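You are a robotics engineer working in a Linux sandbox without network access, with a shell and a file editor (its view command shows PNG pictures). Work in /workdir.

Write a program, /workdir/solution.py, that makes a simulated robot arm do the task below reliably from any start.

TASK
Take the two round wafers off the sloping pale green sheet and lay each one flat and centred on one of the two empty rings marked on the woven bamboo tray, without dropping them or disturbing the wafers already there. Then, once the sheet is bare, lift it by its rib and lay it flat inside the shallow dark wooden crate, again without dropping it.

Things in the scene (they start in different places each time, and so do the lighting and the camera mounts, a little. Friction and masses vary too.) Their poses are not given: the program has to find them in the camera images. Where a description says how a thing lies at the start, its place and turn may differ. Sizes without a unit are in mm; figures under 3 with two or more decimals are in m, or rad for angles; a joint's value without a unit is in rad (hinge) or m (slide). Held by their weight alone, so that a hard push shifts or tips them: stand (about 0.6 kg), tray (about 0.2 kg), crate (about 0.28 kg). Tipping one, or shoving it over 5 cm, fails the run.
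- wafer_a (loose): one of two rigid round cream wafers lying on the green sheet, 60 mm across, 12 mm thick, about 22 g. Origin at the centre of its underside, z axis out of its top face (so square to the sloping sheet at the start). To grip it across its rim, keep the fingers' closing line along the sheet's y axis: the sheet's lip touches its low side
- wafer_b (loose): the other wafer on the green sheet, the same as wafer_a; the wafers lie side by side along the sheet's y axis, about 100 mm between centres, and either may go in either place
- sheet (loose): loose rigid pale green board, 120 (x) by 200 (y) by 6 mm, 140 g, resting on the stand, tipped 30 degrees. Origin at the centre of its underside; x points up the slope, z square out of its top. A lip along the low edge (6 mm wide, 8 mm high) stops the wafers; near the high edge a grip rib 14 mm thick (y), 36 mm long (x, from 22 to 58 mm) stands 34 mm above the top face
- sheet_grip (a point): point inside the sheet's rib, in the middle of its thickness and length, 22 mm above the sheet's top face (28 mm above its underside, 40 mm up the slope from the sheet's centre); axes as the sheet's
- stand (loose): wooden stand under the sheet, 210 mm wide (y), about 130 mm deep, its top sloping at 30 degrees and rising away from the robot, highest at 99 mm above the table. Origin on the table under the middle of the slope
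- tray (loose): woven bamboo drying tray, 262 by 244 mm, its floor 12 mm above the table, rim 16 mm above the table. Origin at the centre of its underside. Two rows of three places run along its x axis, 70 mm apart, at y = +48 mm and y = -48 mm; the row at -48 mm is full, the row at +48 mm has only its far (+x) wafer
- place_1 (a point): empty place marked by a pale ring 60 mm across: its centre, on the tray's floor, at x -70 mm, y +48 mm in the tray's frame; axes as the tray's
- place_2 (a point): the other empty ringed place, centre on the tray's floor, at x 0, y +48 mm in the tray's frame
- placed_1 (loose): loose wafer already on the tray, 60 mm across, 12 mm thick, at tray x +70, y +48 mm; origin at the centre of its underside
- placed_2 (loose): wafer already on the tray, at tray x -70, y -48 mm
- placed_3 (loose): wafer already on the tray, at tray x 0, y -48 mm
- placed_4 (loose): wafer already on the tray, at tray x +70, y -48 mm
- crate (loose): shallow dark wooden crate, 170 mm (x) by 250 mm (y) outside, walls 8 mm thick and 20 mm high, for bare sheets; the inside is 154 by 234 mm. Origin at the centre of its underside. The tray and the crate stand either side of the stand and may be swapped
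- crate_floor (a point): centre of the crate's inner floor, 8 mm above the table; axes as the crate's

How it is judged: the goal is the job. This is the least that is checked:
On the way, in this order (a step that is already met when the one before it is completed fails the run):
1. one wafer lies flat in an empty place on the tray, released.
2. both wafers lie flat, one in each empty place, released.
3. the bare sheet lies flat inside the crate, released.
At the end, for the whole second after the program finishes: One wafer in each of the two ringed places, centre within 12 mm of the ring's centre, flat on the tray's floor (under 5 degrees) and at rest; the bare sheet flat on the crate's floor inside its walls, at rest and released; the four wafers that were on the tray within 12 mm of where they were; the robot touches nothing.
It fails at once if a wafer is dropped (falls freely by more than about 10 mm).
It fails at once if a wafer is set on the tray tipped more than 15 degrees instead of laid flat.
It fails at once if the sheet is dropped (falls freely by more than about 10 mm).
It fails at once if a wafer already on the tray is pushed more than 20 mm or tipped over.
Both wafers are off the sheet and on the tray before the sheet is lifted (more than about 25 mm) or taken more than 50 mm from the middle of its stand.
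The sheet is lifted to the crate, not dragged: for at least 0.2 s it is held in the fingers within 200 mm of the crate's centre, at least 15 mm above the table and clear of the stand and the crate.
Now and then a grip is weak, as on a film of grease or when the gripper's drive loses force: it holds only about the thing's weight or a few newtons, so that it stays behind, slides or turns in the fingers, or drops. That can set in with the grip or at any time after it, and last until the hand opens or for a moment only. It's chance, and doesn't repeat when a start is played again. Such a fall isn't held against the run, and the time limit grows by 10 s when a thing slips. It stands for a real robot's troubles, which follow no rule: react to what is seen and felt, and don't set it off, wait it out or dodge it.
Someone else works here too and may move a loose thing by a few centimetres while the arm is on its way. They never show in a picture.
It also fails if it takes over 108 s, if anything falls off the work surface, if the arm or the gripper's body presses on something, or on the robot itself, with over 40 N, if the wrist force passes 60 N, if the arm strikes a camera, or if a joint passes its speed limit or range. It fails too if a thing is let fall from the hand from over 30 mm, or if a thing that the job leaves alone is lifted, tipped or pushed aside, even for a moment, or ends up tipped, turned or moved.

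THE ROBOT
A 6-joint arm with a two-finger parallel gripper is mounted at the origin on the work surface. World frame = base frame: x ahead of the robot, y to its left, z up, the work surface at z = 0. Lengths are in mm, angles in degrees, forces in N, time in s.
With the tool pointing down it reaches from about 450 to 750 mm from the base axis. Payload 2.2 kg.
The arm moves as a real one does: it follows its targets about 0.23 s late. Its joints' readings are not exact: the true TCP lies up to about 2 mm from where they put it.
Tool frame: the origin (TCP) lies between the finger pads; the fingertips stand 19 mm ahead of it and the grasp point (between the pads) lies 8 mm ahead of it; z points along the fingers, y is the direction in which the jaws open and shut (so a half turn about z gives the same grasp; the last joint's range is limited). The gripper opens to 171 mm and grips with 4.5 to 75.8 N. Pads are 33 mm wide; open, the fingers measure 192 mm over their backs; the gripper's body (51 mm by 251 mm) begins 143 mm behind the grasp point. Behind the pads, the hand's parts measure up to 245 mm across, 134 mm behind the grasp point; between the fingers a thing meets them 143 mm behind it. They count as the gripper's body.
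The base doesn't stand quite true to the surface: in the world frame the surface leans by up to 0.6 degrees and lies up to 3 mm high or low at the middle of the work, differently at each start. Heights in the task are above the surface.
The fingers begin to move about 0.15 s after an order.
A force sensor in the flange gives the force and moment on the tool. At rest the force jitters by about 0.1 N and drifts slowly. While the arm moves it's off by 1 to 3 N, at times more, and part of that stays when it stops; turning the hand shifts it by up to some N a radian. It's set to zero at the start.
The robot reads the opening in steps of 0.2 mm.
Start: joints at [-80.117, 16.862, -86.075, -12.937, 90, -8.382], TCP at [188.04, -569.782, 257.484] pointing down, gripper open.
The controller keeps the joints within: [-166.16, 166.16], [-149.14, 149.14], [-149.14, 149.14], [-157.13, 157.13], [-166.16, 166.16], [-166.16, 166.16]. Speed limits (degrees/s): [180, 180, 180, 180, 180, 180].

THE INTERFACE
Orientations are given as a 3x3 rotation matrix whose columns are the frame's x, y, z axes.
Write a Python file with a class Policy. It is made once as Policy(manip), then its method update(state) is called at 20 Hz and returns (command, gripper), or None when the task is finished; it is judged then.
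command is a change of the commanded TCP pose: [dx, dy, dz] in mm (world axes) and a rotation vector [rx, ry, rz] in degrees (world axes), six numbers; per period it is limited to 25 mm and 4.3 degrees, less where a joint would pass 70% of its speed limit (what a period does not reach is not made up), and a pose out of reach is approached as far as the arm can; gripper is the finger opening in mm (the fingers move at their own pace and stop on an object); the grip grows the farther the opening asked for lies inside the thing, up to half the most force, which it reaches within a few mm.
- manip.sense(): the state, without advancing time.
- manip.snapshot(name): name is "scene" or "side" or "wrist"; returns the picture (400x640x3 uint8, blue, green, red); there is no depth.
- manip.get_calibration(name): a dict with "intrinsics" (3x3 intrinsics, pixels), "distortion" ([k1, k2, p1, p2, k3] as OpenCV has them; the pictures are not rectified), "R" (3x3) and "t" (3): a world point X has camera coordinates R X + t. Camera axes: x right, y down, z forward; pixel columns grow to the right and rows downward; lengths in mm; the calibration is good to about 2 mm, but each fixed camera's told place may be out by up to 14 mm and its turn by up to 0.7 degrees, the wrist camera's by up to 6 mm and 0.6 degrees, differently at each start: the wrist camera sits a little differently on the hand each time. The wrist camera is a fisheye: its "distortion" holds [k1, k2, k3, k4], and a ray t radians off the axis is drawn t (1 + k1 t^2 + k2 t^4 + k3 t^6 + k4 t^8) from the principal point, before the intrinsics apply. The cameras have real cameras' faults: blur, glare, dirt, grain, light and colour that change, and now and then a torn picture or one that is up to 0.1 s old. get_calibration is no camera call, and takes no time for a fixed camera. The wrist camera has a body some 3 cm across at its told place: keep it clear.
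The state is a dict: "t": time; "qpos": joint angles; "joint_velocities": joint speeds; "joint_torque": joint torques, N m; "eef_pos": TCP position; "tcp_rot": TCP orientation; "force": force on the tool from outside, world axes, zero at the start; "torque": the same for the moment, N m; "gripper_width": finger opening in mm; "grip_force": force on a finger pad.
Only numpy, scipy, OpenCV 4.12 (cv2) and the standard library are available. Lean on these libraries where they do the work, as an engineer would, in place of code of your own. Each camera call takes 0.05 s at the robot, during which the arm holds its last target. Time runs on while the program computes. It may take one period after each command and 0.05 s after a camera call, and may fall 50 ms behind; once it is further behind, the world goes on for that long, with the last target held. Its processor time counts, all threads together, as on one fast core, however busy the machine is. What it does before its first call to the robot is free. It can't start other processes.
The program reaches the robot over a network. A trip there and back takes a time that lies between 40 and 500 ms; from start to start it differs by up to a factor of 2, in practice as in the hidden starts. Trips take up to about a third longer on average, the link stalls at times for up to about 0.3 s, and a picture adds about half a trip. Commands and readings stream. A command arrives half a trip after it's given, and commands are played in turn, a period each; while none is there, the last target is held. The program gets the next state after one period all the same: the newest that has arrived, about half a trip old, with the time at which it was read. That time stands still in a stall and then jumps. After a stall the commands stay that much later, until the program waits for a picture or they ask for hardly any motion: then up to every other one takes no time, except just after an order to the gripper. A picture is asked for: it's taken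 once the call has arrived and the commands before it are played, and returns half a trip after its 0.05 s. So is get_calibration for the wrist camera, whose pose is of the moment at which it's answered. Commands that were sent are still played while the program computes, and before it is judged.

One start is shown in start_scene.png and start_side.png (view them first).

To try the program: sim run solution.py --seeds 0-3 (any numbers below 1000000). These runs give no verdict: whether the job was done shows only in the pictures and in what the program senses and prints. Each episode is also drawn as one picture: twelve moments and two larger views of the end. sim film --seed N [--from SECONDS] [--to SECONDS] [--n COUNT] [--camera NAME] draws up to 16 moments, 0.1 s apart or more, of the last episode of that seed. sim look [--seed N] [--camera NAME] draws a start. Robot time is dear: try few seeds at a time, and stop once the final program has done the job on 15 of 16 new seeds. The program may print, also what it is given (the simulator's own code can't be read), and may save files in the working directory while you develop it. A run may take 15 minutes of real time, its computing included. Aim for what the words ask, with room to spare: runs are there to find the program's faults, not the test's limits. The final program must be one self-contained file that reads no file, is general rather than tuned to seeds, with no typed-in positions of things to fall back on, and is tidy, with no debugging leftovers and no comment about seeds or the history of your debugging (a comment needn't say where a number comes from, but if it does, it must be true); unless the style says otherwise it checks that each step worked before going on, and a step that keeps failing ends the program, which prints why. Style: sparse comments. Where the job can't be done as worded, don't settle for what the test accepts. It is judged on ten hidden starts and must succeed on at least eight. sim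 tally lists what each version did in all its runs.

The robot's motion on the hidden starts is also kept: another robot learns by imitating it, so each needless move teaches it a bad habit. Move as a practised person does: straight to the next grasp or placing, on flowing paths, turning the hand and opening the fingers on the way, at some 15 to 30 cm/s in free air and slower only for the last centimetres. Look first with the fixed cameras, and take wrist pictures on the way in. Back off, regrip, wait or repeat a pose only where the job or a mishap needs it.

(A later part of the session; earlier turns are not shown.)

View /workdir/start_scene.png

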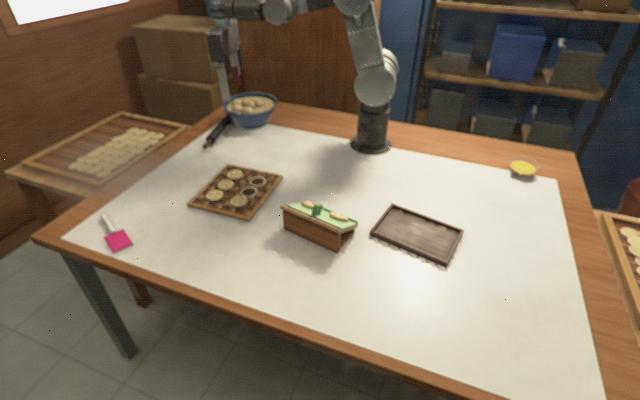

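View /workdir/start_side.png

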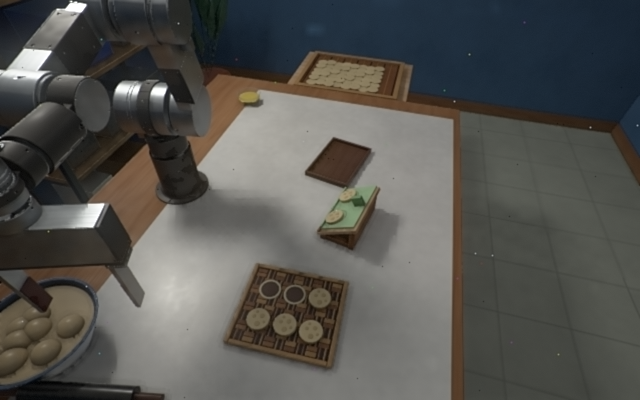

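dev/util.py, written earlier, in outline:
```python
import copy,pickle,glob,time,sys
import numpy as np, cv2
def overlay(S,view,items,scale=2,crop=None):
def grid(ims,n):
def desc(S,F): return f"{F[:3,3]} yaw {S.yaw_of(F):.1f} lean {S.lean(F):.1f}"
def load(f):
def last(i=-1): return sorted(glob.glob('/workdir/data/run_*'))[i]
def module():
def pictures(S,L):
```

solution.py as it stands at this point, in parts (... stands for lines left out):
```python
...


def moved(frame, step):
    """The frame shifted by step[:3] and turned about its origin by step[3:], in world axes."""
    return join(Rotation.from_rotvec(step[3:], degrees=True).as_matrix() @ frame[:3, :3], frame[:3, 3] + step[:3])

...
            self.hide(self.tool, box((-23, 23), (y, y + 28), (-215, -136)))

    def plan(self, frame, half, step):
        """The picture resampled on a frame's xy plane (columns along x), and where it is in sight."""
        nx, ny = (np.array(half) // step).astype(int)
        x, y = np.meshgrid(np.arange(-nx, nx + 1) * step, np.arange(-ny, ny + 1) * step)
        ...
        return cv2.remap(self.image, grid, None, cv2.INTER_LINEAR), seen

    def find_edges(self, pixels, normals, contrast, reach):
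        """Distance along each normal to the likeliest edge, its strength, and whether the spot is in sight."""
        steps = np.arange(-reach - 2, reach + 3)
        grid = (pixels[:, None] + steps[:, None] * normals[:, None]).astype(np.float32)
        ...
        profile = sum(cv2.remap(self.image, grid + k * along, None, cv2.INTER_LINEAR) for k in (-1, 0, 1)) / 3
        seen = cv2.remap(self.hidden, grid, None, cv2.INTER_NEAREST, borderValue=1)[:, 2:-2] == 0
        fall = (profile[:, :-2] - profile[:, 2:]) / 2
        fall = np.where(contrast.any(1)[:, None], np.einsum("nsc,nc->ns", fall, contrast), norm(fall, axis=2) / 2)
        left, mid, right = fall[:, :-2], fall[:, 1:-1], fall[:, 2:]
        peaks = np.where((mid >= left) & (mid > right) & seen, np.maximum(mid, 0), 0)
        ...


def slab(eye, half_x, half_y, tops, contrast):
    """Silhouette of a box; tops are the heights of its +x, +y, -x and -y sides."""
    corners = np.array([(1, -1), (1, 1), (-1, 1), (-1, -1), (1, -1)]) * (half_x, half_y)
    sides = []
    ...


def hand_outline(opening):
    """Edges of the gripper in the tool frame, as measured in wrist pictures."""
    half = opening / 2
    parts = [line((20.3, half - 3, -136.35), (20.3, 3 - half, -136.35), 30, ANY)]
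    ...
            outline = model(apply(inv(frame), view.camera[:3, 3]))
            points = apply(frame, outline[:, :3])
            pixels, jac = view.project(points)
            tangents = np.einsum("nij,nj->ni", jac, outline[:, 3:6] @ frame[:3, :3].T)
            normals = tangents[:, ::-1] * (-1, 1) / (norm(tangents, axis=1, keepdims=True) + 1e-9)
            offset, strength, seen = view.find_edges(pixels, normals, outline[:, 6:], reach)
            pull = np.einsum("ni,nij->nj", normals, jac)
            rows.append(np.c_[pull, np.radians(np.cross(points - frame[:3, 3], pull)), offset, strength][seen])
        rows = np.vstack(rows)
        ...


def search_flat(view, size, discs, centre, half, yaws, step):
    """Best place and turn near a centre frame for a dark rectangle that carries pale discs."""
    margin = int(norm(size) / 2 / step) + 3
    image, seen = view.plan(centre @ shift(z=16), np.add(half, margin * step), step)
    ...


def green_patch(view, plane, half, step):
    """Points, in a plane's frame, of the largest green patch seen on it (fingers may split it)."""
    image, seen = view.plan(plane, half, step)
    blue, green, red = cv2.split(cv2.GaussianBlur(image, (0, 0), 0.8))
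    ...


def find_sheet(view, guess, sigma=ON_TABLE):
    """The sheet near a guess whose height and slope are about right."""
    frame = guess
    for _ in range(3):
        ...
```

```bash
cd /workdir; cat > solution.py <<'E'
"""Move two wafers from a sloping sheet to the rings of a tray, then lay the sheet in a crate.

A fixed camera gives the layout. A wrist picture on the way in to each grasp and placing gives
the exact pose, and one after each release checks the result. Frames are 4x4; mm and degrees.
"""
import copy

import cv2
import numpy as np
from numpy.linalg import inv, norm
from scipy.interpolate import BSpline
from scipy.optimize import linprog
from scipy.spatial.transform import Rotation

cv2.setNumThreads(1)

WAFER_RADIUS, WAFER_THICKNESS = 30.0, 12.0
SLOPE, SHEET_HEIGHT, SHEET_THICKNESS = 30.0, 64.0, 6.0
RIB_THICKNESS, RIB_HEIGHT = 14.0, 130.0
TRAY_FLOOR, CRATE_FLOOR = 12.0, 8.0
PLACES = [(0, 48), (-70, 48)]
TAKEN = [(70, 48), (-70, -48), (0, -48), (70, -48)]
FINGERTIP = 19.0
WORK_CENTRE, WORK_HALF = (570, 0), (330, 600)

# The fingertips touch things this much sooner than the wrist pictures suggest.
DEPTH_BIAS = 3.3

# Colour weights (blue, green, red) whose sum is higher inside an outline than outside it.
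GREEN = (-0.3, 1.0, -0.7)
CREAM = (0.0, -1.0, 1.0)
BRIGHT = (0.3, 0.5, 0.2)
DARK = (-0.3, -0.5, -0.2)
WOOD = (-1.2, -0.4, 1.3)
ANY = (0.0, 0.0, 0.0)

# How far a fit may stray from its prior: x, y, z, then turns about them.
ON_TABLE = (30, 30, 3, 0.4, 0.4, 15)
ANYHOW = (30, 30, 30, 20, 20, 15)
GOOD_FIT = 0.5


# ---------------------------------------------------------------- frames

def join(rot, xyz):
    frame = np.eye(4)
    frame[:3, :3], frame[:3, 3] = rot, xyz
    return frame


def pose(xyz=(0, 0, 0), yaw=0.0, slope=0.0, roll=0.0):
    """A frame turned by yaw about the vertical, its x axis rising by slope."""
    return join(Rotation.from_euler("ZYX", [yaw, -slope, roll], degrees=True).as_matrix(), xyz)


def shift(x=0.0, y=0.0, z=0.0):
    return join(np.eye(3), (x, y, z))


def apply(frame, points):
    return np.asarray(points, float) @ frame[:3, :3].T + frame[:3, 3]


def yaw_of(frame):
    return np.degrees(np.arctan2(-frame[0, 1], frame[1, 1]))


def levelled(frame, slope=0.0):
    return pose(frame[:3, 3], yaw_of(frame), slope)


def turn(start, end):
    """World rotation vector from one frame to another."""
    return Rotation.from_matrix(end[:3, :3] @ start[:3, :3].T).as_rotvec(degrees=True)


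def moved(frame, step):
    """The frame shifted by step[:3] and turned about its origin by step[3:], in world axes."""
    return join(Rotation.from_rotvec(step[3:], degrees=True).as_matrix() @ frame[:3, :3], frame[:3, 3] + step[:3])


def offset(frame, other):
    """The other frame's origin, seen from this frame."""
    return apply(inv(frame), other[:3, 3])


def distance(a, b):
    return norm(a[:3, 3] - b[:3, 3])


def lean(a, b=np.eye(4)):
    return np.degrees(np.arccos(np.clip(a[:3, 2] @ b[:3, 2], -1, 1)))


def box(xs, ys, zs):
    return [(x, y, z) for x in xs for y in ys for z in zs]


# ---------------------------------------------------------------- pictures

class View:
    """A white-balanced picture, the camera that took it and a mask of what is out of sight."""

    def __init__(self, image, lens, camera, tool, opening):
        self.K, self.D = np.asarray(lens["intrinsics"], float), np.asarray(lens["distortion"], float)
        self.tool, self.opening = tool, opening
        self.image = cv2.GaussianBlur(image.astype(np.float32), (0, 0), 0.7)
        self.set_camera(camera)
        table, seen = self.plan(shift(*WORK_CENTRE), WORK_HALF, 30)
        table = table[seen] if seen.any() else table.reshape(-1, 3)
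        self.image /= np.maximum(np.median(table[table[:, 0] >= np.median(table[:, 0])], axis=0), 1)

    def set_camera(self, camera):
        self.camera, self.hidden = camera, np.zeros(self.image.shape[:2], np.uint8)
        hand, half = self.tool @ shift(z=-DEPTH_BIAS), self.opening / 2
        for side in (-1, 1):
            self.hide(hand, box((-16.5, 15.5), (side * half, side * (half + 12)), (-135, FINGERTIP)))
            self.hide(hand, box((-16, 16), (side * half, side * (half + 42)), (-135, -122)))
        for y in range(-126, 126, 28):
            self.hide(hand, box((-22, 22), (y, y + 28), (-215, -136)))

    def hide(self, frame, points):
        hull = cv2.convexHull(np.round(self.project(apply(frame, points))[0]).astype(np.int32))
        cv2.fillConvexPoly(self.hidden, hull, 1)
        cv2.polylines(self.hidden, [hull], True, 1, 2)

    def without(self, frame, points):
        """This view with the hull of some points masked out as well."""
        view = copy.copy(self)
        view.hidden = self.hidden.copy()
        view.hide(frame, points)
        return view

    def project(self, points):
        """Pixels of world points, and their derivatives by the points in camera axes."""
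        local, zero = apply(inv(self.camera), points).reshape(1, -1, 3), np.zeros(3)
        local[..., 2] = np.maximum(local[..., 2], 1.0)
        if len(self.D) == 4:
            pixels, jac = cv2.fisheye.projectPoints(local, zero, zero, self.K, self.D)
            jac = jac[:, 11:14]
        else:
            pixels, jac = cv2.projectPoints(local, zero, zero, self.K, self.D)
            jac = jac[:, 3:6]
        return np.clip(pixels.reshape(-1, 2), -3000, 3000), jac

    def plan(self, frame, half, step):
        """The picture resampled on a frame's xy plane (columns along x), and where it is in sight."""
        nx, ny = (np.array(half) // step).astype(int)
        sparse = 1 if step > 10 else 3
        x, y = np.meshgrid(*[np.arange(-n, n + sparse + 1, sparse) * step for n in (nx, ny)])
        grid = self.project(apply(frame, np.dstack([x, y, 0 * x]).reshape(-1, 3)))[0]
        grid = cv2.warpAffine(np.float32(grid.reshape(*x.shape, 2)), np.eye(2, 3) * sparse, (2 * nx + 1, 2 * ny + 1))
        seen = cv2.remap(self.hidden, grid, None, cv2.INTER_NEAREST, borderValue=1) == 0
        return cv2.remap(self.image, grid, None, cv2.INTER_LINEAR), seen

    def find_edges(self, pixels, normals, contrast, reach):
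        """Distance along each normal to the likeliest edge, its strength, and whether the spot is in sight."""
        steps = np.arange(-reach - 2, reach + 3)
        grid = np.float32(pixels[:, None] + steps[:, None] * normals[:, None])
        along = np.float32(normals[:, None, ::-1] * (1.2, -1.2))
        profile = sum(cv2.remap(self.image, grid + k * along, None, cv2.INTER_LINEAR) for k in (-1, 0, 1)) / 3
        seen = cv2.remap(self.hidden, grid, None, cv2.INTER_NEAREST, borderValue=1)[:, 2:-2] == 0
        fall = (profile[:, :-2] - profile[:, 2:]) / 2
        fall = np.where(contrast.any(1)[:, None], np.einsum("nsc,nc->ns", fall, contrast), norm(fall, axis=2) / 2)
        left, mid, right = fall[:, :-2], fall[:, 1:-1], fall[:, 2:]
        peaks = np.where((mid >= left) & (mid > right) & seen, np.maximum(mid, 0), 0)
        best = np.arange(len(pixels)), np.argmax(peaks * np.exp(-0.5 * (steps[2:-2] / reach) ** 2), axis=1)
        bend = np.minimum(left[best] - 2 * mid[best] + right[best], -1e-9)
        gap = best[1] - reach + np.clip(0.5 * (left[best] - right[best]) / bend, -0.5, 0.5)
        return gap, peaks[best], seen[:, reach]


# ---------------------------------------------------------------- outlines
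# An outline has a row per sample: point, tangent (anticlockwise as seen) and colour weights.
# A model gives a thing's outline, in its own frame, for an eye at a given point.

def line(start, end, count, contrast):
    return np.hstack([np.linspace(start, end, count), np.tile([*np.subtract(end, start), *contrast], (count, 1))])


def circle(x, y, z, radius, contrast, count):
    angle = np.arange(count) * 2 * np.pi / count
    cos, sin, one = np.cos(angle), np.sin(angle), np.ones(count)
    return np.c_[x + radius * cos, y + radius * sin, z * one, -sin, cos, 0 * one, np.outer(one, contrast)]


def slab(eye, half_x, half_y, tops, contrast):
    """Silhouette of a box; tops are the heights of its +x, +y, -x and -y sides."""
    corners = np.array([(1, -1), (1, 1), (-1, 1), (-1, -1), (1, -1)]) * (half_x, half_y)
    sides = []
    for start, end, top in zip(corners, corners[1:], tops):
        middle, inset = (start + end) / 2, (end - start) * 0.04
        z = 0 if (eye[:2] - middle) @ middle > 0 else top
        sides.append(line((*(start + inset), z), (*(end - inset), z), int(norm(end - start) / 6), contrast))
    return np.vstack(sides)


def sheet_model(eye):
    return slab(eye, 60, 100, (6, 6, 14, 6), GREEN)


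def crate_model(eye):
    return slab(eye, 85, 125, (20,) * 4, WOOD)


def tray_model(eye, rings=PLACES):
    parts = [slab(eye, 137.5, 123, (12,) * 4, WOOD)]
    parts += [circle(x, y, TRAY_FLOOR + WAFER_THICKNESS, 29.4, BRIGHT, 16) for x, y in TAKEN]
    for x, y in rings:
        parts += [circle(x, y, TRAY_FLOOR, 30.0, BRIGHT, 16), circle(x, y, TRAY_FLOOR, 24.6, DARK, 16)]
    return np.vstack(parts)


def wafer_on_sheet_model(eye):
    rim = circle(0, 0, WAFER_THICKNESS, WAFER_RADIUS, CREAM, 48)
    rim[rim[:, :2] @ eye[:2] > WAFER_RADIUS ** 2, 2] = 0
    return rim


def wafer_top_model(eye):
    return circle(0, 0, WAFER_THICKNESS, 29.4, ANY, 48)


def hand_outline(opening):
    """Edges of the gripper in the tool frame, as measured in wrist pictures."""
    half = opening / 2
    parts = [line((20.3, half - 3, -136.35), (20.3, 3 - half, -136.35), 30, ANY)]
    for side, pad in ((-1, half + 0.4), (1, half)):
        parts += [line((20.3, side * (half + 50), -136.35), (20.3, side * 120, -136.35), 12, ANY),
                  line((23.2, side * 125.7, -145), (23.2, side * 125.7, -175), 20, ANY),
                  line((14.8, side * (half + 9.9), 15), (14.8, side * (half + 12), -105), 24, ANY),
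                  line((14.8, side * (half + 4), FINGERTIP), (14.8, side * (half + 7), FINGERTIP), 4, ANY),
                  line((-13, side * pad, FINGERTIP), (12, side * pad, FINGERTIP), 10, ANY),
                  line((-16.3, side * pad, 13), (-16.3, side * pad, -55), 14, ANY)]
    return np.vstack(parts)


WAFER_HULL = np.vstack([circle(0, 0, z, WAFER_RADIUS, ANY, 16)[:, :3] for z in (0, WAFER_THICKNESS)])
SHEET_HULL = box((-60, 60), (-100, 100), (0, SHEET_THICKNESS))
STAND_HULL = box((-70, 70), (-105, 105), (0, 14)) + box([-90], (-105, 105), [-30]) + box([30], (-105, 105), [-100])
TRAY_HULL = box((-138, 138), (-124, 124), (0, 16))


# ---------------------------------------------------------------- finding things
# The finders return a frame and its support: the share of the outline in sight that lies on an edge.

def best(fits):
    return max(fits, key=lambda result: result[1])


def fit(view, model, prior, sigma, reaches=(6, 4, 3, 2, 2), start=None, axes=np.eye(3)):
    """Move a frame until the model's outline lies on the picture's edges."""
    frame = prior if start is None else start
    basis = np.kron(np.eye(2), axes)
    stiffness = basis @ np.diag(np.array(sigma, float) ** -2) @ basis.T
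    for reach in reaches:
        outline = model(offset(frame, view.camera))
        points = apply(frame, outline[:, :3])
        pixels, jac = view.project(points)
        jac = (jac @ view.camera[:3, :3].T).reshape(-1, 2, 3)
        tangents = np.einsum("nij,nj->ni", jac, outline[:, 3:6] @ frame[:3, :3].T)
        normals = tangents[:, ::-1] * (-1, 1) / (norm(tangents, axis=1, keepdims=True) + 1e-9)
        gap, strength, seen = view.find_edges(pixels, normals, outline[:, 6:], reach)
        if seen.sum() < 10:
            return frame, 0.0
        pull = np.einsum("ni,nij->nj", normals, jac)
        jac = np.c_[pull, np.radians(np.cross(points - frame[:3, 3], pull))][seen]
        gap, strength = gap[seen], strength[seen]
        typical = max(np.percentile(strength, 45), 0.012)
        back = np.r_[prior[:3, 3] - frame[:3, 3], turn(frame, prior)]
        step = np.zeros(6)
        for scale in (reach, reach / 2, reach / 3, reach / 4):
            weight = np.minimum(strength / typical, 1) ** 2 / (1 + ((gap - jac @ step) / scale) ** 2) ** 2
            normal = jac.T * weight @ jac + stiffness
            step = np.linalg.solve(normal, jac.T * weight @ gap + stiffness @ back)
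        frame = moved(frame, np.clip(step, -30, 30))
    pinned = np.diag(inv(normal))[:2].max() < 6 ** 2
    return frame, pinned * float(np.mean((abs(gap - jac @ step) < 1.0) & (strength > 0.3 * typical)))


def find_mount(view, told):
    """Where the wrist camera really sits on the hand, from the gripper's edges in its picture."""
    bare = copy.copy(view)
    bare.camera, bare.hidden = np.eye(4), np.zeros_like(view.hidden)
    outline = hand_outline(view.opening)
    outline[:, :3], outline[:, 3:6] = apply(inv(told), outline[:, :3]), outline[:, 3:6] @ told[:3, :3]
    error, support = best(fit(bare, lambda eye: outline, np.eye(4), (3, 3, 3, 0.3, 0.3, 0.3), (14, 8, 5, 3, 2, 2), shift(*start))
                          for start in ((0, 0, 0), (3, 2, 0), (-3, 2, 0), (0, -3, 3), (0, -3, -3)))
    return shift(z=-DEPTH_BIAS) @ told @ inv(error), support


def peak(scores, step):
    """The highest score of a map and its place, measured from the map's middle."""
    _, score, _, spot = cv2.minMaxLoc(scores)
    return (spot - (np.array(scores.shape[::-1]) - 1) / 2) * step, score


def search_flat(view, size, discs, centre, half, spin, step=5):
    """Best place and turn near a centre frame for a dark rectangle that carries pale discs."""
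    margin = int(norm(size) / 2 / step) + 3
    image, seen = view.plan(centre @ shift(z=16), np.add(half, margin * step), step)
    gy, gx = np.gradient(cv2.GaussianBlur(image @ np.float32((1.2, 0.4, -0.9)), (0, 0), 0.8))
    gain = cv2.erode(np.uint8(seen), np.ones((3, 3))) / (np.hypot(gx, gy) + 0.05)
    evidence = np.float32(np.gradient(gx * gain, axis=1) + np.gradient(gy * gain, axis=0))
    x, y = np.meshgrid(*[np.arange(-margin, margin + 1) * step] * 2)
    inside = np.minimum(size[0] / 2 - abs(x), size[1] / 2 - abs(y))
    for disc in discs:
        inside = np.minimum(inside, np.hypot(x - disc[0], y - disc[1]) - WAFER_RADIUS)
    template = np.float32(np.clip(0.5 + inside / (2 * step), 0, 1))
    matches = []
    for yaw in range(-spin, spin + 1, 4):
        turned = cv2.warpAffine(template, cv2.getRotationMatrix2D((margin, margin), -yaw, 1), template.shape)
        spot, score = peak(cv2.matchTemplate(evidence, turned, cv2.TM_CCORR), step)
        matches.append((centre @ pose((*spot, 0), yaw), score))
    return best(matches)[0]


def find_tray(view, guess, rings=PLACES, half=(80, 80), spin=20):
    discs = TAKEN + [place for place in PLACES if place not in rings]
    start = search_flat(view, (275, 246), discs, levelled(guess), half, spin)
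    return fit(view, lambda eye: tray_model(eye, rings), start, ON_TABLE)


def find_crate(view, guess, half=(80, 80), spin=20):
    return fit(view, crate_model, search_flat(view, (170, 250), [], levelled(guess), half, spin), ON_TABLE)


def green_patch(view, plane, half, step):
    """Points, in a plane's frame, of the largest green patch seen on it (fingers may split it)."""
    image, seen = view.plan(plane, half, step)
    blue, green, red = cv2.split(cv2.GaussianBlur(image, (0, 0), 0.8))
    greenness = (green - np.maximum(blue, red)) / (green + 0.3) * seen
    level = max(0.4 * cv2.blur(greenness, (5, 5)).max(), 0.012)
    mask = cv2.morphologyEx(np.uint8(greenness > level), cv2.MORPH_OPEN, np.ones((3, 3)))
    if not mask.any():
        return None
    labels = cv2.connectedComponents(cv2.dilate(mask, np.ones((60 // step,) * 2)))[1] * mask
    spots = np.argwhere(labels == np.bincount(labels[mask > 0]).argmax())
    return np.float32((spots - (np.array(mask.shape) - 1) / 2)[:, ::-1] * step)


def find_sheet(view, guess, sigma=ON_TABLE):
    """The sheet near a guess whose height and slope are about right."""
    frame, eye = guess, view.camera[:3, 3]
    for _ in range(3):
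        patch = green_patch(view, frame @ shift(z=SHEET_THICKNESS), (170, 200), 4)
        if patch is None:
            return guess, 0.0
        corners = cv2.boxPoints(cv2.minAreaRect(patch))
        long_side = max(corners[1] - corners[0], corners[2] - corners[1], key=norm)
        spin = np.degrees(np.arctan(-long_side[0] / (long_side[1] + 1e-9)))
        middle = apply(frame, (*corners.mean(0), 0))
        middle = eye + (middle - eye) * (guess[2, 3] - eye[2]) / (middle[2] - eye[2])
        frame = moved(frame, [*(middle - frame[:3, 3]), 0, 0, spin])
    return fit(view, sheet_model, frame, sigma, (10, 6, 4, 3, 2, 2))


def search_sheet(view, yaw, attitudes, sigma):
    """The sheet anywhere in reach, lying about as one of the (height, slope, roll) attitudes."""
    fits = [(np.eye(4), 0.0)]
    for height, slope, roll in attitudes:
        plane = shift(*WORK_CENTRE, height)
        patch = green_patch(view, plane, WORK_HALF, 8)
        if patch is not None:
            fits.append(find_sheet(view, plane @ pose((*patch.mean(0), 0), yaw, slope, roll), sigma))
    return best(fits)


def find_wafers(view, plane, half, least=0.25, step=3):
    """Frames of the cream discs that lie on a plane, the clearest first."""
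    margin = 42 // step
    image, seen = view.plan(plane @ shift(z=WAFER_THICKNESS), np.add(half, margin * step), step)
    blue, green, red = cv2.split(cv2.GaussianBlur(image, (0, 0), 0.7))
    yellow, tint = (np.minimum(red, green) - blue) / (green + 0.1), (red - green - 0.05) / (green + 0.1)
    cream = np.clip(yellow / 0.08 - 0.3, 0, 1) * np.clip(1.3 - abs(tint) / 0.2, 0, 1) * np.minimum(green, 1)
    radius = np.hypot(*np.meshgrid(*[np.arange(-margin, margin + 1) * step] * 2))
    means = []
    for zone in (radius < WAFER_RADIUS - 2, (radius > WAFER_RADIUS + 3) & (radius < margin * step)):
        total, count = (cv2.matchTemplate(np.float32(layer), np.float32(zone), cv2.TM_CCORR) for layer in (cream * seen, seen))
        means.append(total / np.maximum(count, 0.6 * zone.sum()))
    scores, found = (means[0] - means[1]) / (means[0] + 0.3), []
    while scores.max() > least:
        found.append(plane @ shift(*peak(scores, step)[0]))
        cv2.circle(scores, cv2.minMaxLoc(scores)[3], 33 // step, 0, -1)
    return found


def speckles(view, wafer, half=(21, 21)):
    """The pattern on a wafer's top face, at 1 mm a pixel, with the shading taken out."""
    image, _ = view.plan(wafer @ shift(z=WAFER_THICKNESS), half, 1)
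    image = np.log(np.maximum(image, 0.02)) @ np.float32((1.5, 0, -0.7))
    return np.clip(cv2.GaussianBlur(image, (0, 0), 1.0) - cv2.GaussianBlur(image, (0, 0), 4.0), -0.05, 0.05)


def find_held_wafer(view, expected, pattern):
    """The wafer in the fingers: as expected, unless its pattern shows clearly that it slid or turned."""
    inner = pattern[3:-3, 3:-3]

    def match(pitch, reach):
        frame = expected @ pose((0, 0, WAFER_THICKNESS / 2), slope=pitch) @ shift(z=-WAFER_THICKNESS / 2)
        spot, score = peak(cv2.matchTemplate(speckles(view, frame, (18 + reach, 21)), inner, cv2.TM_CCOEFF_NORMED), 1)
        return frame @ shift(spot[0]), score

    score = match(0, 3)[1]
    if score > 0.85:
        return expected
    other, other_score = best(match(pitch, 18) for pitch in range(-45, 46, 5))
    return other if other_score > max(0.65, score + 0.12) else expected


def find_held_sheet(view, expected):
    """The sheet in the fingers, which may have slid or swung about the rib."""
    pivot, fits = view.tool @ shift(z=8), []
    for pitch in (0, -10, -20, -32, -45, -60, 12):
        start = pivot @ pose(slope=-pitch) @ inv(pivot) @ expected
        fits.append(fit(view, sheet_model, start, (8, 1, 8, 0.5, 10, 0.7), (10, 6, 4, 3, 2, 2), axes=view.tool[:3, :3]))
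        if fits[-1][1] > 0.85:
            break
    return best(fits)


# ---------------------------------------------------------------- motion

PERIOD = 0.05
SPEED, NEAR_SPEED, SLOW, ACCELERATION, JOINT_SPEED = 280.0, 160.0, 25.0, 700.0, 100.0
DOWN = np.diag([1.0, -1, -1, 1])
START = pose((188.04, -569.782, 257.484), -71.735) @ DOWN
TIP_GAP = 3.0
RIB_GRASP = shift(40, 0, SHEET_THICKNESS + FINGERTIP + 5) @ DOWN
WAFER_OPENING, RIB_OPENING, SQUEEZE = 80.0, 44.0, 8.0
TOUCH, BUMP, CRASH, FIRM = 2.5, 7.0, 18.0, 15.0

# Link lengths, fitted to joint readings, and the shoulder-to-wrist spans that keep the elbow in range.
SHOULDER, UPPER_ARM, FOREARM, WRIST, SIDEWAYS, HAND = 319.22, 314.66, 287.18, 222.44, 87.45, 298.57
SPAN = (180.0, 590.0)


def arm_joints(points, rotations):
    """The first four joints (radians) and the shoulder-to-wrist span for rows of tool poses."""
    axis = rotations.as_matrix()[:, :, 2]
    x, y, z = (points - HAND * axis).T
    base = np.arctan2(y, x) - np.arcsin(SIDEWAYS / np.hypot(x, y))
    tilt = np.arctan2(axis[:, 0] * np.cos(base) + axis[:, 1] * np.sin(base), -axis[:, 2])
    out, up = x * np.cos(base) + y * np.sin(base) - WRIST * np.cos(tilt), z - SHOULDER - WRIST * np.sin(tilt)
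    span = np.hypot(out, up)
    elbow = np.arccos(np.clip((span ** 2 - UPPER_ARM ** 2 - FOREARM ** 2) / (2 * UPPER_ARM * FOREARM), -1, 1))
    shoulder = np.arctan2(out, up) - np.arctan2(FOREARM * np.sin(elbow), UPPER_ARM + FOREARM * np.cos(elbow))
    return np.c_[base, shoulder, -elbow, np.pi / 2 - tilt - shoulder - elbow], span


def ease(points, rotations):
    """Tip the hand about the TCP as far as needed to keep the elbow within its range."""
    for _ in range(10):
        joints, span = arm_joints(points, rotations)
        relief = (np.clip(span, *SPAN) - span) / np.hypot(WRIST, HAND)
        across = np.c_[-np.sin(joints[:, 0]), np.cos(joints[:, 0]), 0 * span]
        rotations = Rotation.from_rotvec(relief[:, None] * across) * rotations
    return rotations


def reachable(frame):
    return join(ease(frame[None, :3, 3], Rotation.from_matrix(frame[None, :3, :3])).as_matrix()[0], frame[:3, 3])


def trajectory(start, vias, goal, speed, turning, gentle=0.0):
    """Tool frames, one a period, on a smooth curve drawn towards the vias.

    The hand turns over the given share of the way, and the last `gentle` mm are slow.
    """
    control = np.array([start[:3, 3], *vias, goal[:3, 3]])
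    degree = min(3, len(control) - 1)
    knots = np.r_[np.zeros(degree), np.linspace(0, 1, len(control) - degree + 1), np.ones(degree)]
    curve = BSpline(knots, control, degree)
    nodes = np.linspace(0, 1, 200)
    length = np.r_[0, np.cumsum(norm(np.diff(curve(nodes), axis=0), axis=1) + 1e-4)]

    def poses(along):
        share = np.clip((along / length[-1] - turning[0]) / (turning[1] - turning[0]), 0, 1)
        turned = Rotation.from_rotvec(np.outer(share ** 2 * (3 - 2 * share), turn(start, goal)), degrees=True)
        points = curve(np.interp(along, length, nodes))
        return points, ease(points, turned * Rotation.from_matrix(start[:3, :3]))

    points, rotations = poses(length)
    swing = np.maximum(abs(np.diff(arm_joints(points, rotations)[0], axis=0)).max(1),
                       1.5 * (rotations[1:] * rotations[:-1].inv()).magnitude())
    effort = np.maximum(np.diff(length), np.degrees(swing) * speed / JOINT_SPEED)
    done = np.cumsum(effort) - effort / 2
    left = effort.sum() - done
    pace = np.minimum(speed, np.sqrt(2 * ACCELERATION * np.minimum(done, left)))
    if gentle:
        pace = np.minimum(pace, np.sqrt(SLOW ** 2 + ACCELERATION * np.maximum(left - gentle, 0)))
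    times = np.r_[0, np.cumsum(effort / pace)]
    along = np.interp(np.arange(-PERIOD, times[-1] + 3 * PERIOD, PERIOD), times, length)
    points, rotations = poses(np.convolve(along, np.ones(3) / 3, "valid"))
    return [join(rot, point) for rot, point in zip(rotations.as_matrix(), points)]


# ---------------------------------------------------------------- what is where

class Scene:
    """The latest poses. The stand's frame is that of the sheet at rest on it."""

    def __init__(self, stand, tray, crate):
        self.stand, self.sheet, self.tray, self.crate = stand, stand, tray, crate
        self.free = list(PLACES)
        self.loose = [stand @ shift(-24, y, SHEET_THICKNESS) for y in (-50, 50)]

    @property
    def table(self):
        return (self.tray[2, 3] + self.stand[2, 3] - SHEET_HEIGHT) / 2

    def place(self, spot):
        return self.tray @ shift(*spot, TRAY_FLOOR)

    def laid(self):
        return [self.place(spot) for spot in TAKEN + PLACES if spot not in self.free]

    def on_sheet(self, wafer):
        return np.all(abs(offset(self.stand, wafer) - (0, 0, SHEET_THICKNESS)) < (75, 110, 8))

    def see_stand(self, view):
        """Update the stand while the sheet is on it; the wafers on the sheet go with it."""
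        stand, support = find_sheet(view, levelled(self.stand, SLOPE))
        if support > GOOD_FIT:
            self.loose = [stand @ inv(self.stand) @ wafer if self.on_sheet(wafer) else wafer for wafer in self.loose]
            self.stand = self.sheet = stand
        return support > GOOD_FIT

    def see_tray(self, view, rings=None):
        tray, support = find_tray(view, self.tray, self.free if rings is None else rings)
        if support > GOOD_FIT:
            self.tray = tray
        return support > GOOD_FIT

    def see_crate(self, view):
        crate, support = find_crate(view, moved(self.crate, [0, 0, self.table - self.crate[2, 3], 0, 0, 0]))
        if support > GOOD_FIT:
            self.crate = crate
        return support > GOOD_FIT

    def ground(self, points, wafers):
        """Height of whatever lies below or above each point."""
        blocks = [(self.tray, 137, 123, 16), (self.tray, 124, 109, TRAY_FLOOR),
                  (self.crate, 85, 125, 20), (self.crate, 77, 117, CRATE_FLOOR),
                  (self.stand, 72, 106, 0), (self.stand, 60, 100, SHEET_THICKNESS),
                  (self.stand @ shift(-57), 3, 100, 14), (self.stand @ shift(40), 18, 7, 40)]
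        height = np.full(len(points), self.table)
        for frame, half_x, half_y, top in blocks + [(wafer, None, None, WAFER_THICKNESS) for wafer in wafers]:
            local = apply(inv(frame), points)
            rise = (top - local[:, 2]) / frame[2, 2]
            x, y, _ = (local + np.outer(rise, frame[2, :3])).T
            inside = np.hypot(x, y) < WAFER_RADIUS if half_x is None else (abs(x) < half_x) & (abs(y) < half_y)
            height[inside] = (points[:, 2] + rise)[inside]
        return height

    def resting(self, wafer):
        """How a stray wafer comes to rest at a spot: flat, or leaning on a rim or on another wafer."""
        spots = np.vstack([circle(0, 0, 0, radius, ANY, 24)[:, :3] for radius in (13, 26)])
        heights = self.ground(wafer[:3, 3] + spots, self.laid())
        heights[heights > self.table + 30] = self.table
        z, *slopes = linprog([1, 0, 0], -np.c_[np.ones(len(spots)), spots[:, :2]], -heights,
                             bounds=[(None, None), (-0.5, 0.5), (-0.5, 0.5)]).x
        tilt = np.degrees(np.arctan([slopes[1], -slopes[0], 0]))
        return moved(pose((*wafer[:2, 3], z), yaw_of(self.tray)), [0, 0, 0, *tilt])

    def wafer_grasp(self, wafer):
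        """Tool frame and opening with which the fingers get furthest down a wafer's rim."""
        others = self.laid() + [other for other in self.loose if distance(other, wafer) > 15]
        options = []
        for opening in (WAFER_OPENING, 68.0):
            across = np.linspace(WAFER_RADIUS + 1, opening / 2 + 13, 5)
            soles = box(np.linspace(-18, 18, 7), np.r_[across, -across], [0])
            for spin in range(-90, 91, 10):
                points = apply(wafer @ pose(yaw=spin), soles)
                gap = max(TIP_GAP, (self.ground(points, others) - points[:, 2]).max() * wafer[2, 2] + 1.5)
                cost = gap + abs(spin) / 100 + (WAFER_OPENING - opening) / 20
                options.append((cost, wafer @ pose((0, 0, gap + FINGERTIP), spin) @ DOWN, opening))
        _, grasp, opening = min(options, key=lambda option: option[0])
        if offset(wafer, grasp)[2] - FINGERTIP > WAFER_THICKNESS - 2:
            raise Mishap("there is no room for the fingers round the wafer")
        return reachable(grasp), opening

    def strays(self, view):
        """The wafers in a view that are not in a place, those on the tray first."""
        on_tray = find_wafers(view, self.place((0, 0)), (135, 120), 0.35)
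        on_tray = [wafer for wafer in on_tray if min(distance(wafer, other) for other in self.laid()) > 22]
        on_sheet = find_wafers(view, self.stand @ shift(z=SHEET_THICKNESS), (45, 90), 0.35)
        rest = view.without(self.tray, box((-125, 125), (-110, 110), [16])).without(self.stand, SHEET_HULL)
        on_table = find_wafers(rest, shift(*WORK_CENTRE, self.table), WORK_HALF, 0.45, 4)
        found = []
        for wafer in on_tray + on_sheet + on_table:
            wafer, support = self.refine_wafer(view, wafer)
            if support > GOOD_FIT and all(distance(wafer, other) > 22 for other in found + self.laid()):
                found.append(wafer)
        return found

    def refine_wafer(self, view, wafer):
        if self.on_sheet(wafer):
            return fit(view, wafer_on_sheet_model, wafer, (8, 8, 0.2, 0.1, 0.1, 0.1), (5, 3, 2), axes=wafer[:3, :3])
        for reaches in ((5, 3), (3, 2)):
            rest, eye = self.resting(wafer), view.camera[:3, 3]
            rest[:3, 3] = eye + (wafer[:3, 3] - eye) * (rest[2, 3] - eye[2]) / (wafer[2, 3] - eye[2])
            wafer, support = fit(view, wafer_top_model, rest, (6, 6, 0.3, 0.3, 0.3, 0.1), reaches)
        return wafer, support

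    def tick_off(self, wafer):
        """Mark a place as filled if this wafer lies flat and centred in it."""
        for spot in self.free:
            if distance(self.place(spot), wafer) < 6 and lean(wafer, self.tray) < 3:
                self.free.remove(spot)
                return True
        return False

    def sheet_in_crate(self):
        corners = apply(inv(self.crate) @ self.sheet, box((-60, 60), (-100, 100), [0]))
        return np.all(abs(corners - (0, 0, CRATE_FLOOR)) < (78, 118, 7))


# ---------------------------------------------------------------- the job

class Mishap(Exception):
    """A step went wrong and may be tried again."""


class GiveUp(Exception):
    """A step keeps going wrong."""


class Policy:
    """The steps are generators that yield the tool's target frame for each period."""

    def __init__(self, manip):
        self.manip = manip
        self.state = manip.sense()
        self.target, self.opening = START, self.state["gripper_width"]
        self.held_width = 0.0
        self.rest_force = self.state["force"]
        self.lens = manip.get_calibration("wrist")
        self.mount = inv(self.tool) @ inv(join(self.lens["R"], self.lens["t"]))
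        self.calibrated = False
        self.scene = None
        self.steps = self.job()

    def update(self, state):
        self.state = state
        frame = next(self.steps, None)
        if frame is None:
            return None
        command = np.r_[frame[:3, 3] - self.target[:3, 3], turn(self.target, frame)]
        self.target = frame
        return command, self.opening

    def job(self):
        try:
            self.survey()
            while self.scene.free:
                yield from self.persist(self.move_wafer, self.recover_wafer)
            yield from self.persist(self.move_sheet, self.recover_sheet)
            yield from self.back_off(60)
            print("done: both wafers are in their rings and the sheet is in the crate")
        except GiveUp as reason:
            print("stopped:", reason)

    def persist(self, step, recover, tries=5):
        for attempt in range(tries):
            try:
                if attempt and (yield from recover()):
                    return
                yield from step()
                return
            except Mishap as mishap:
                print(f"{self.state['t']:.1f} s: {mishap}")
        raise GiveUp(f"{step.__name__} failed {tries} times")

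    # ---- sensing

    @property
    def tool(self):
        return join(self.state["tcp_rot"], self.state["eef_pos"])

    @property
    def pressing(self):
        """Force against the fingertips, beyond what was felt at the last look."""
        return (self.rest_force - self.state["force"]) @ self.tool[:3, 2]

    def picture(self, name):
        image = self.manip.snapshot(name)
        self.state = self.manip.sense()
        if name == "wrist":
            lens, camera = self.lens, self.tool @ self.mount
        else:
            lens = self.manip.get_calibration(name)
            camera = inv(join(lens["R"], lens["t"]))
        return View(image, lens, camera, self.tool, self.state["gripper_width"])

    def survey(self):
        stand = tray = crate = (np.eye(4), 0.0)
        centre, half = shift(*WORK_CENTRE), np.subtract(WORK_HALF, 130)
        for name in ("side", "scene", "side", "scene"):
            view = self.picture(name)
            stand = best([stand, search_sheet(view, 0, [(SHEET_HEIGHT, SLOPE, 0)], ON_TABLE)])
            view = view.without(stand[0], STAND_HULL)
            tray = best([tray, find_tray(view, centre, PLACES, half, 48)])
            crate = best([crate, find_crate(view.without(tray[0], TRAY_HULL), centre, half, 48)])
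            if min(stand[1], tray[1], crate[1]) > GOOD_FIT + 0.1:
                break
        if min(stand[1], tray[1], crate[1]) < GOOD_FIT - 0.1:
            raise GiveUp("the fixed cameras do not show the sheet, the tray and the crate")
        self.scene = Scene(*(pose((*frame[:2, 3], height), yaw_of(frame), slope) for (frame, _), height, slope in
                             ((stand, SHEET_HEIGHT, SLOPE), (tray, 0, 0), (crate, 0, 0))))

    def look(self, read, what):
        """Take wrist pictures until `read` makes something of one."""
        yield from self.wait(5)
        for attempt in range(3):
            view = self.picture("wrist")
            if abs(self.state["joint_velocities"]).max() > 3 and not attempt:
                continue
            if distance(self.tool, self.target) > 5:
                yield from self.wait(8)
                self.target = self.tool
            self.rest_force = self.state["force"]
            if not self.calibrated:
                mount, support = find_mount(view, self.mount)
                if support < GOOD_FIT + 0.1 and attempt < 2:
                    continue
                self.mount, self.calibrated = mount, True
                view.set_camera(view.tool @ mount)
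            result = read(view)
            if result is not None:
                return result
        raise Mishap(f"cannot make out {what}")

    # ---- moving

    def wait(self, periods):
        for _ in range(periods):
            yield self.target

    def check_hold(self):
        if self.state["gripper_width"] < self.held_width - SQUEEZE / 2:
            self.held_width = 0.0
            raise Mishap("it slipped out of the fingers")

    def follow(self, frames, limit):
        """Play a trajectory. Stops, and returns True, if the hand meets more than `limit` newtons."""
        for frame in frames:
            self.check_hold()
            if self.pressing > limit:
                yield from trajectory(self.target, [], self.tool, NEAR_SPEED, (0, 1))
                return True
            yield frame
        return False

    def fly(self, goal, radius=60):
        """Up, over and down to a goal, clearing the stand with a load of the given radius."""
        start, end = self.target[:3, 3], goal[:3, 3]
        way = np.linspace(start, end, 20)
        near = np.all(abs(apply(inv(levelled(self.scene.stand)), way)[:, :2]) < np.add((65, 105), radius), axis=1)
        top = max(start[2], end[2], near.any() * (RIB_HEIGHT + FINGERTIP + 20))
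        reach = norm((end - start)[:2])
        vias = []
        if reach > 70:
            lift = start + (0, 0, top - start[2]) - self.target[:3, 2] * (1, 1, 0) * (top - start[2]) / 2
            above = np.r_[end[:2], top]
            corner = min(70 / reach, 0.4)
            vias = [lift + (above - lift) * share for share in (0, corner, 1 - corner, 1)]
            vias = vias if top > start[2] + 5 else [(start + above) / 2, above]
        if (yield from self.follow(trajectory(self.target, vias, reachable(goal), SPEED, (0.06, 0.94)), CRASH)):
            raise Mishap("bumped into something on the way")

    def approach(self, goal, gentle):
        """Line up and come in along the fingers. Returns True if something stopped the hand."""
        height = max(-offset(goal, self.target)[2], 0)
        vias = [apply(goal, (0, 0, -share * height)) for share in (0.85, 0.55)]
        return (yield from self.follow(trajectory(self.target, vias, goal, NEAR_SPEED, (0, 0.75), gentle), BUMP))

    def back_off(self, height):
        goal = reachable(shift(z=height) @ self.target)
        yield from trajectory(self.target, [], goal, SPEED, (0, 1))

    def grip(self, grasp, width):
        if (yield from self.approach(grasp, 3)) and offset(self.tool, grasp)[2] > 5:
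            yield from self.back_off(50)
            raise Mishap("the fingers met something on the way in")
        yield from self.wait(2)
        opening = self.opening
        for _ in range(3):
            self.opening = width - SQUEEZE
            for _ in range(30):
                yield self.target
                felt = self.state["gripper_width"] - width
                if felt < -SQUEEZE / 2 or (felt < 3 and self.state["grip_force"] > FIRM):
                    break
            if abs(felt) < 3 and self.state["grip_force"] > FIRM:
                self.held_width = width
                return
            self.opening = opening
            yield from self.wait(10)
            if abs(felt) >= 3:
                break
            print(f"{self.state['t']:.1f} s: the grip is weak, gripping again")
        yield from self.back_off(50)
        raise Mishap("the fingers got no hold")

    def set_down(self, goal, opening, gentle):
        """Lower what is held until it is felt to touch, then let go."""
        touched = yield from self.approach(goal @ shift(z=1), gentle)
        for _ in range(5):
            for _ in range(24):
                self.check_hold()
                touched = touched or self.pressing > TOUCH
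                if touched or offset(self.tool, self.target)[2] < 0.5:
                    break
                yield self.target
            if touched:
                break
            yield self.target @ shift(z=2)
        if not touched or offset(self.tool, goal)[2] > gentle + 4:
            yield from self.back_off(45)
            return False
        self.opening, self.held_width = opening, 0.0
        yield self.target @ shift(z=-max(offset(self.tool, self.target)[2], 0))
        return True

    # ---- wafers

    def move_wafer(self):
        if not self.scene.loose and (yield from self.recover_wafer()):
            return
        in_hand, pattern = yield from self.pick_wafer()
        yield from self.lay_wafer(in_hand, pattern)

    def pick_wafer(self):
        scene = self.scene

        def read(view):
            if scene.on_sheet(scene.loose[0]):
                if not scene.see_stand(view):
                    return None
                found = find_wafers(view, scene.stand @ shift(z=SHEET_THICKNESS), (45, 90))
            else:
                scene.see_tray(view)
                found = find_wafers(view, scene.loose[0], (60, 60))
                found = [wafer for wafer in found if min(distance(wafer, other) for other in scene.laid()) > 22]
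            for wafer in sorted(found, key=lambda wafer: distance(wafer, scene.loose[0])):
                wafer, support = scene.refine_wafer(view, wafer)
                if support > GOOD_FIT - 0.1:
                    scene.loose[0] = wafer
                    return view

        grasp, self.opening = scene.wafer_grasp(scene.loose[0])
        for _ in range(2):
            yield from self.fly(self.above(grasp))
            view = yield from self.look(read, "the wafer")
            grasp, self.opening = scene.wafer_grasp(scene.loose[0])
            if distance(self.target, self.above(grasp)) < 40:
                break
        yield from self.grip(grasp, 2 * WAFER_RADIUS)
        wafer = scene.loose.pop(0)
        wafer = wafer @ pose(yaw=yaw_of(inv(wafer) @ grasp @ DOWN))
        return inv(self.tool) @ wafer, speckles(view, wafer)

    def above(self, grasp):
        """Where to take the picture on the way in to a grasp."""
        back = np.array([0, 0, 1]) - grasp[:3, 2]
        hover = shift(*back / norm(back) * 68) @ grasp
        round_tips = apply(hover, box(np.linspace(-30, 30, 5), np.linspace(-65, 65, 9), [FINGERTIP]))
        return shift(z=max((self.scene.ground(round_tips, []) - round_tips[:, 2]).max() + 15, 0)) @ hover

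    def lay_wafer(self, gripped, pattern):
        scene, spot = self.scene, self.scene.free[0]
        in_hand = gripped

        def read(view):
            self.check_hold()
            wafer = find_held_wafer(view, view.tool @ gripped, pattern)
            if scene.see_tray(view.without(wafer, WAFER_HULL)):
                return inv(view.tool) @ wafer

        def check(view):
            others = [other for other in scene.free if other != spot]
            scene.see_tray(view, others)
            for wafer in find_wafers(view, scene.place(spot), (30, 30)):
                return scene.refine_wafer(view, wafer)[0]

        for _ in range(3):
            yield from self.fly(scene.place(spot) @ shift(z=45) @ inv(in_hand))
            in_hand = yield from self.look(read, "the tray")
            slid = not np.allclose(in_hand, gripped)
            if slid:
                print(f"{self.state['t']:.1f} s: the wafer has moved in the fingers")
            goal = reachable(scene.place(spot) @ inv(in_hand))
            if norm(offset(goal, self.target)[:2]) < 45 and (yield from self.set_down(goal, WAFER_OPENING, 9 if slid else 4)):
                break
        else:
            raise GiveUp("cannot set the wafer down in its ring")
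        if not scene.tick_off((yield from self.look(check, "the wafer in its ring"))):
            raise Mishap("the wafer is not centred in its ring")

    def recover_wafer(self):
        """Find the wafers that are still loose. Returns True if one turns out to lie in a ring."""
        if self.held_width:
            raise GiveUp("stuck with a wafer in the fingers")
        scene, self.opening = self.scene, WAFER_OPENING
        yield from self.back_off(max(150 - self.target[2, 3], 0))
        yield from self.wait(6)
        view = yield from self.look(lambda view: view, "anything")
        scene.see_stand(view)
        scene.see_tray(view)
        found = scene.strays(view)
        scene.loose = [wafer for wafer in found if not scene.tick_off(wafer)]
        if len(scene.loose) < len(found):
            return True
        for name in ("side", "scene"):
            if len(scene.loose) < len(scene.free):
                found = self.strays_from(self.picture(name))
                scene.loose += [wafer for wafer in found if all(distance(wafer, other) > 45 for other in scene.loose)]
        if not scene.loose:
            middle = (scene.stand[:3, 3] + scene.tray[:3, 3]) / 2
            yield from self.fly(pose((*middle[:2] * 0.85, 260), np.degrees(np.arctan2(middle[1], middle[0]))) @ DOWN)
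            raise Mishap("the wafer is nowhere in sight")
        scene.loose.sort(key=lambda wafer: (np.any(abs(offset(scene.tray, wafer)[:2]) > 140), distance(wafer, self.target)))
        return False

    def strays_from(self, view):
        """Loose wafers in a fixed camera's view, which is first lined up on the tray."""
        tray, support = find_tray(view, self.scene.tray, self.scene.free)
        if support > GOOD_FIT:
            view.set_camera(shift(*(self.scene.tray - tray)[:3, 3]) @ view.camera)
        return self.scene.strays(view)

    # ---- the sheet

    def move_sheet(self):
        scene = self.scene

        def read_sheet(view):
            if scene.sheet is scene.stand:
                return view if scene.see_stand(view) else None
            sheet, support = best([find_sheet(view, scene.sheet, ANYHOW), fit(view, sheet_model, scene.sheet, ANYHOW, (10, 6, 4, 3, 2, 2))])
            if support > GOOD_FIT + 0.1:
                scene.sheet = sheet
                return view

        def read_crate(view):
            self.check_hold()
            sheet, support = find_held_sheet(view, view.tool @ in_hand)
            if support > GOOD_FIT:
                return inv(view.tool) @ sheet, scene.see_crate(view.without(sheet, SHEET_HULL))

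        def check(view):
            sheet, support = fit(view, sheet_model, view.tool @ in_hand, (10, 10, 5, 3, 3, 5), (8, 5, 3, 2, 2))
            if support > GOOD_FIT:
                scene.see_crate(view.without(sheet, SHEET_HULL))
                return sheet

        for _ in range(2):
            self.opening = RIB_OPENING
            yield from self.fly(self.above(scene.sheet @ RIB_GRASP))
            yield from self.look(read_sheet, "the sheet")
            if distance(self.target, self.above(scene.sheet @ RIB_GRASP)) < 40:
                break
        yield from self.grip(reachable(scene.sheet @ RIB_GRASP), RIB_THICKNESS)
        in_hand, back = inv(self.tool) @ scene.sheet, 20
        for _ in range(4):
            yield from self.fly(scene.crate @ shift(-back, 0, CRATE_FLOOR + 60) @ inv(in_hand), 120)
            in_hand, seen = yield from self.look(read_crate, "the sheet in the fingers")
            back = 20 if seen else back + 40
            goal = reachable(scene.crate @ shift(z=CRATE_FLOOR) @ inv(in_hand))
            if seen and (yield from self.set_down(goal, RIB_OPENING, 5)):
                break
        else:
            raise GiveUp("cannot set the sheet down in the crate")
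        scene.sheet = yield from self.look(check, "the sheet in the crate")
        if not scene.sheet_in_crate():
            raise Mishap("the sheet does not lie flat inside the crate")

    def recover_sheet(self):
        """Find the sheet however it lies. Returns True if that is flat in the crate."""
        if self.held_width:
            raise GiveUp("stuck with the sheet in the fingers")
        scene, self.opening = self.scene, RIB_OPENING
        yield from self.back_off(max(190 - self.target[2, 3], 0))
        yield from self.wait(6)
        view = yield from self.look(lambda view: view, "anything")
        attitudes = [(SHEET_HEIGHT, SLOPE, 0), (10, 0, 0), (40, 45, 0), (45, 10, 25), (45, 10, -25)]
        sheet, support = search_sheet(view, yaw_of(scene.sheet), attitudes, ANYHOW)
        if support > GOOD_FIT + 0.2:
            scene.sheet = sheet
            scene.see_crate(view.without(sheet, SHEET_HULL))
            return scene.sheet_in_crate()
        for name in ("side", "scene"):
            sheet, support = best([(sheet, support), search_sheet(self.picture(name), yaw_of(scene.sheet), attitudes, ANYHOW)])
        if support < GOOD_FIT:
            raise Mishap("the sheet is nowhere in sight")
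        scene.sheet = sheet
        return False
E
cat > dev/paths.py <<'E'
import sys; sys.path.insert(0,'dev')
from util import *
S=module(); globals().update({k:v for k,v in S.__dict__.items() if not k.startswith('__')})
rng=np.random.default_rng(0)
def sd(F,c,h,P):
    q=abs(apply(inv(F),P)-c)-h; return (norm(np.maximum(q,0),axis=1)+np.minimum(q.max(1),0)).min()
def dense(xs,ys,zs,n=(5,9,3)): return np.array(box(*[np.linspace(*a,k) for a,k in zip((xs,ys,zs),n)]))
res={}
for it in range(60):
    sg=rng.choice([-1,1]); U=rng.uniform
    st=pose((U(540,700),U(-80,80),64),U(-20,20),30); tr=pose((U(440,600),sg*U(270,390),0),U(-15,15)); cr=pose((U(430,590),-sg*U(270,390),0),U(-15,15))
    if min(abs(tr[1,3]-st[1,3]),abs(cr[1,3]-st[1,3]))<270: continue
    p=Policy.__new__(Policy); p.scene=sc=Scene(st,tr,cr); p.target=START; p.held_width=0; p.rest_force=np.zeros(3); p.state=dict(gripper_width=60,force=np.zeros(3),tcp_rot=np.eye(3),eef_pos=np.zeros(3))
    def play(name,g,pts,skip=0):
        F=[p.target]
        for f in g: p.target=f; F.append(f)
        F=np.array(F); q,sp=arm_joints(F[:,:3,3],Rotation.from_matrix(F[:,:3,:3])); q=np.degrees(q)
        G=[f for f in F if distance(f,F[0])>skip]
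        rib=min(sd(st,(40,0,23),(18,7,17),apply(f,pts)) for f in G); sh=min(sd(st,(0,0,-20),(70,105,26 if name!='sheet' else 20),apply(f,pts)) for f in G)
        res.setdefault(name,[]).append([len(F)*.05,rib,sh,abs(np.diff(q,axis=0)).max()*20,q[:,2].min(),q[:,3].min(),norm(np.diff(F[:,:3,3],axis=0),axis=1).sum()/distance(F[0],F[-1]),lean(F[-1]@DOWN)])
    fing=lambda w:np.vstack([dense((-17,17),(s*w/2,s*(w/2+11)),(-20,19),(5,3,4)) for s in(-1,1)])
    for i in range(2):
        g,o=sc.wafer_grasp(sc.loose[0]); w=sc.loose[0]
        assert o==80 and abs(yaw_of(inv(w)@g@DOWN))<1,(o,g)
        play(f'to{i}',p.fly(p.above(g)),fing(80)); play('in',p.approach(g,3),fing(80)); sc.loose.pop(0); ih=inv(g)@w
        play('carry',p.fly(sc.place(PLACES[i])@shift(z=45)@inv(ih)),np.vstack([fing(60),apply(ih,WAFER_HULL)]),25); play('lay',p.approach(sc.place(PLACES[i])@inv(ih),4),fing(60))
    play('torib',p.fly(p.above(st@RIB_GRASP)),fing(60)); play('rib',p.approach(st@RIB_GRASP,3),fing(44))
    play('sheet',p.fly(cr@shift(-20,0,68)@RIB_GRASP,120),apply(inv(RIB_GRASP),dense((-60,60),(-100,100),(0,0),(9,15,1))),25)
print('time rib stand qd q3 q4 ratio tilt')
for k,v in res.items(): print(k,'\n  ',np.min(v,0),'\n  ',np.max(v,0))
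E
python3 dev/paths.py
```

```text
Traceback (most recent call last):
  File "/workdir/dev/paths.py", line 24, in <module>
    assert o==80 and abs(yaw_of(inv(w)@g@DOWN))<1,(o,g)
           ^^^^^^^^^^^^^^^^^^^^^^^^^^^^^^^^^^^^^^
AssertionError: (80.0, array([[  0.92,   0.11,   0.38, 504.05],
       [  0.08,  -0.99,   0.1 , -14.6 ],
       [  0.39,  -0.06,  -0.92,  76.25],
       [  0.  ,   0.  ,   0.  ,   1.  ]]))
```

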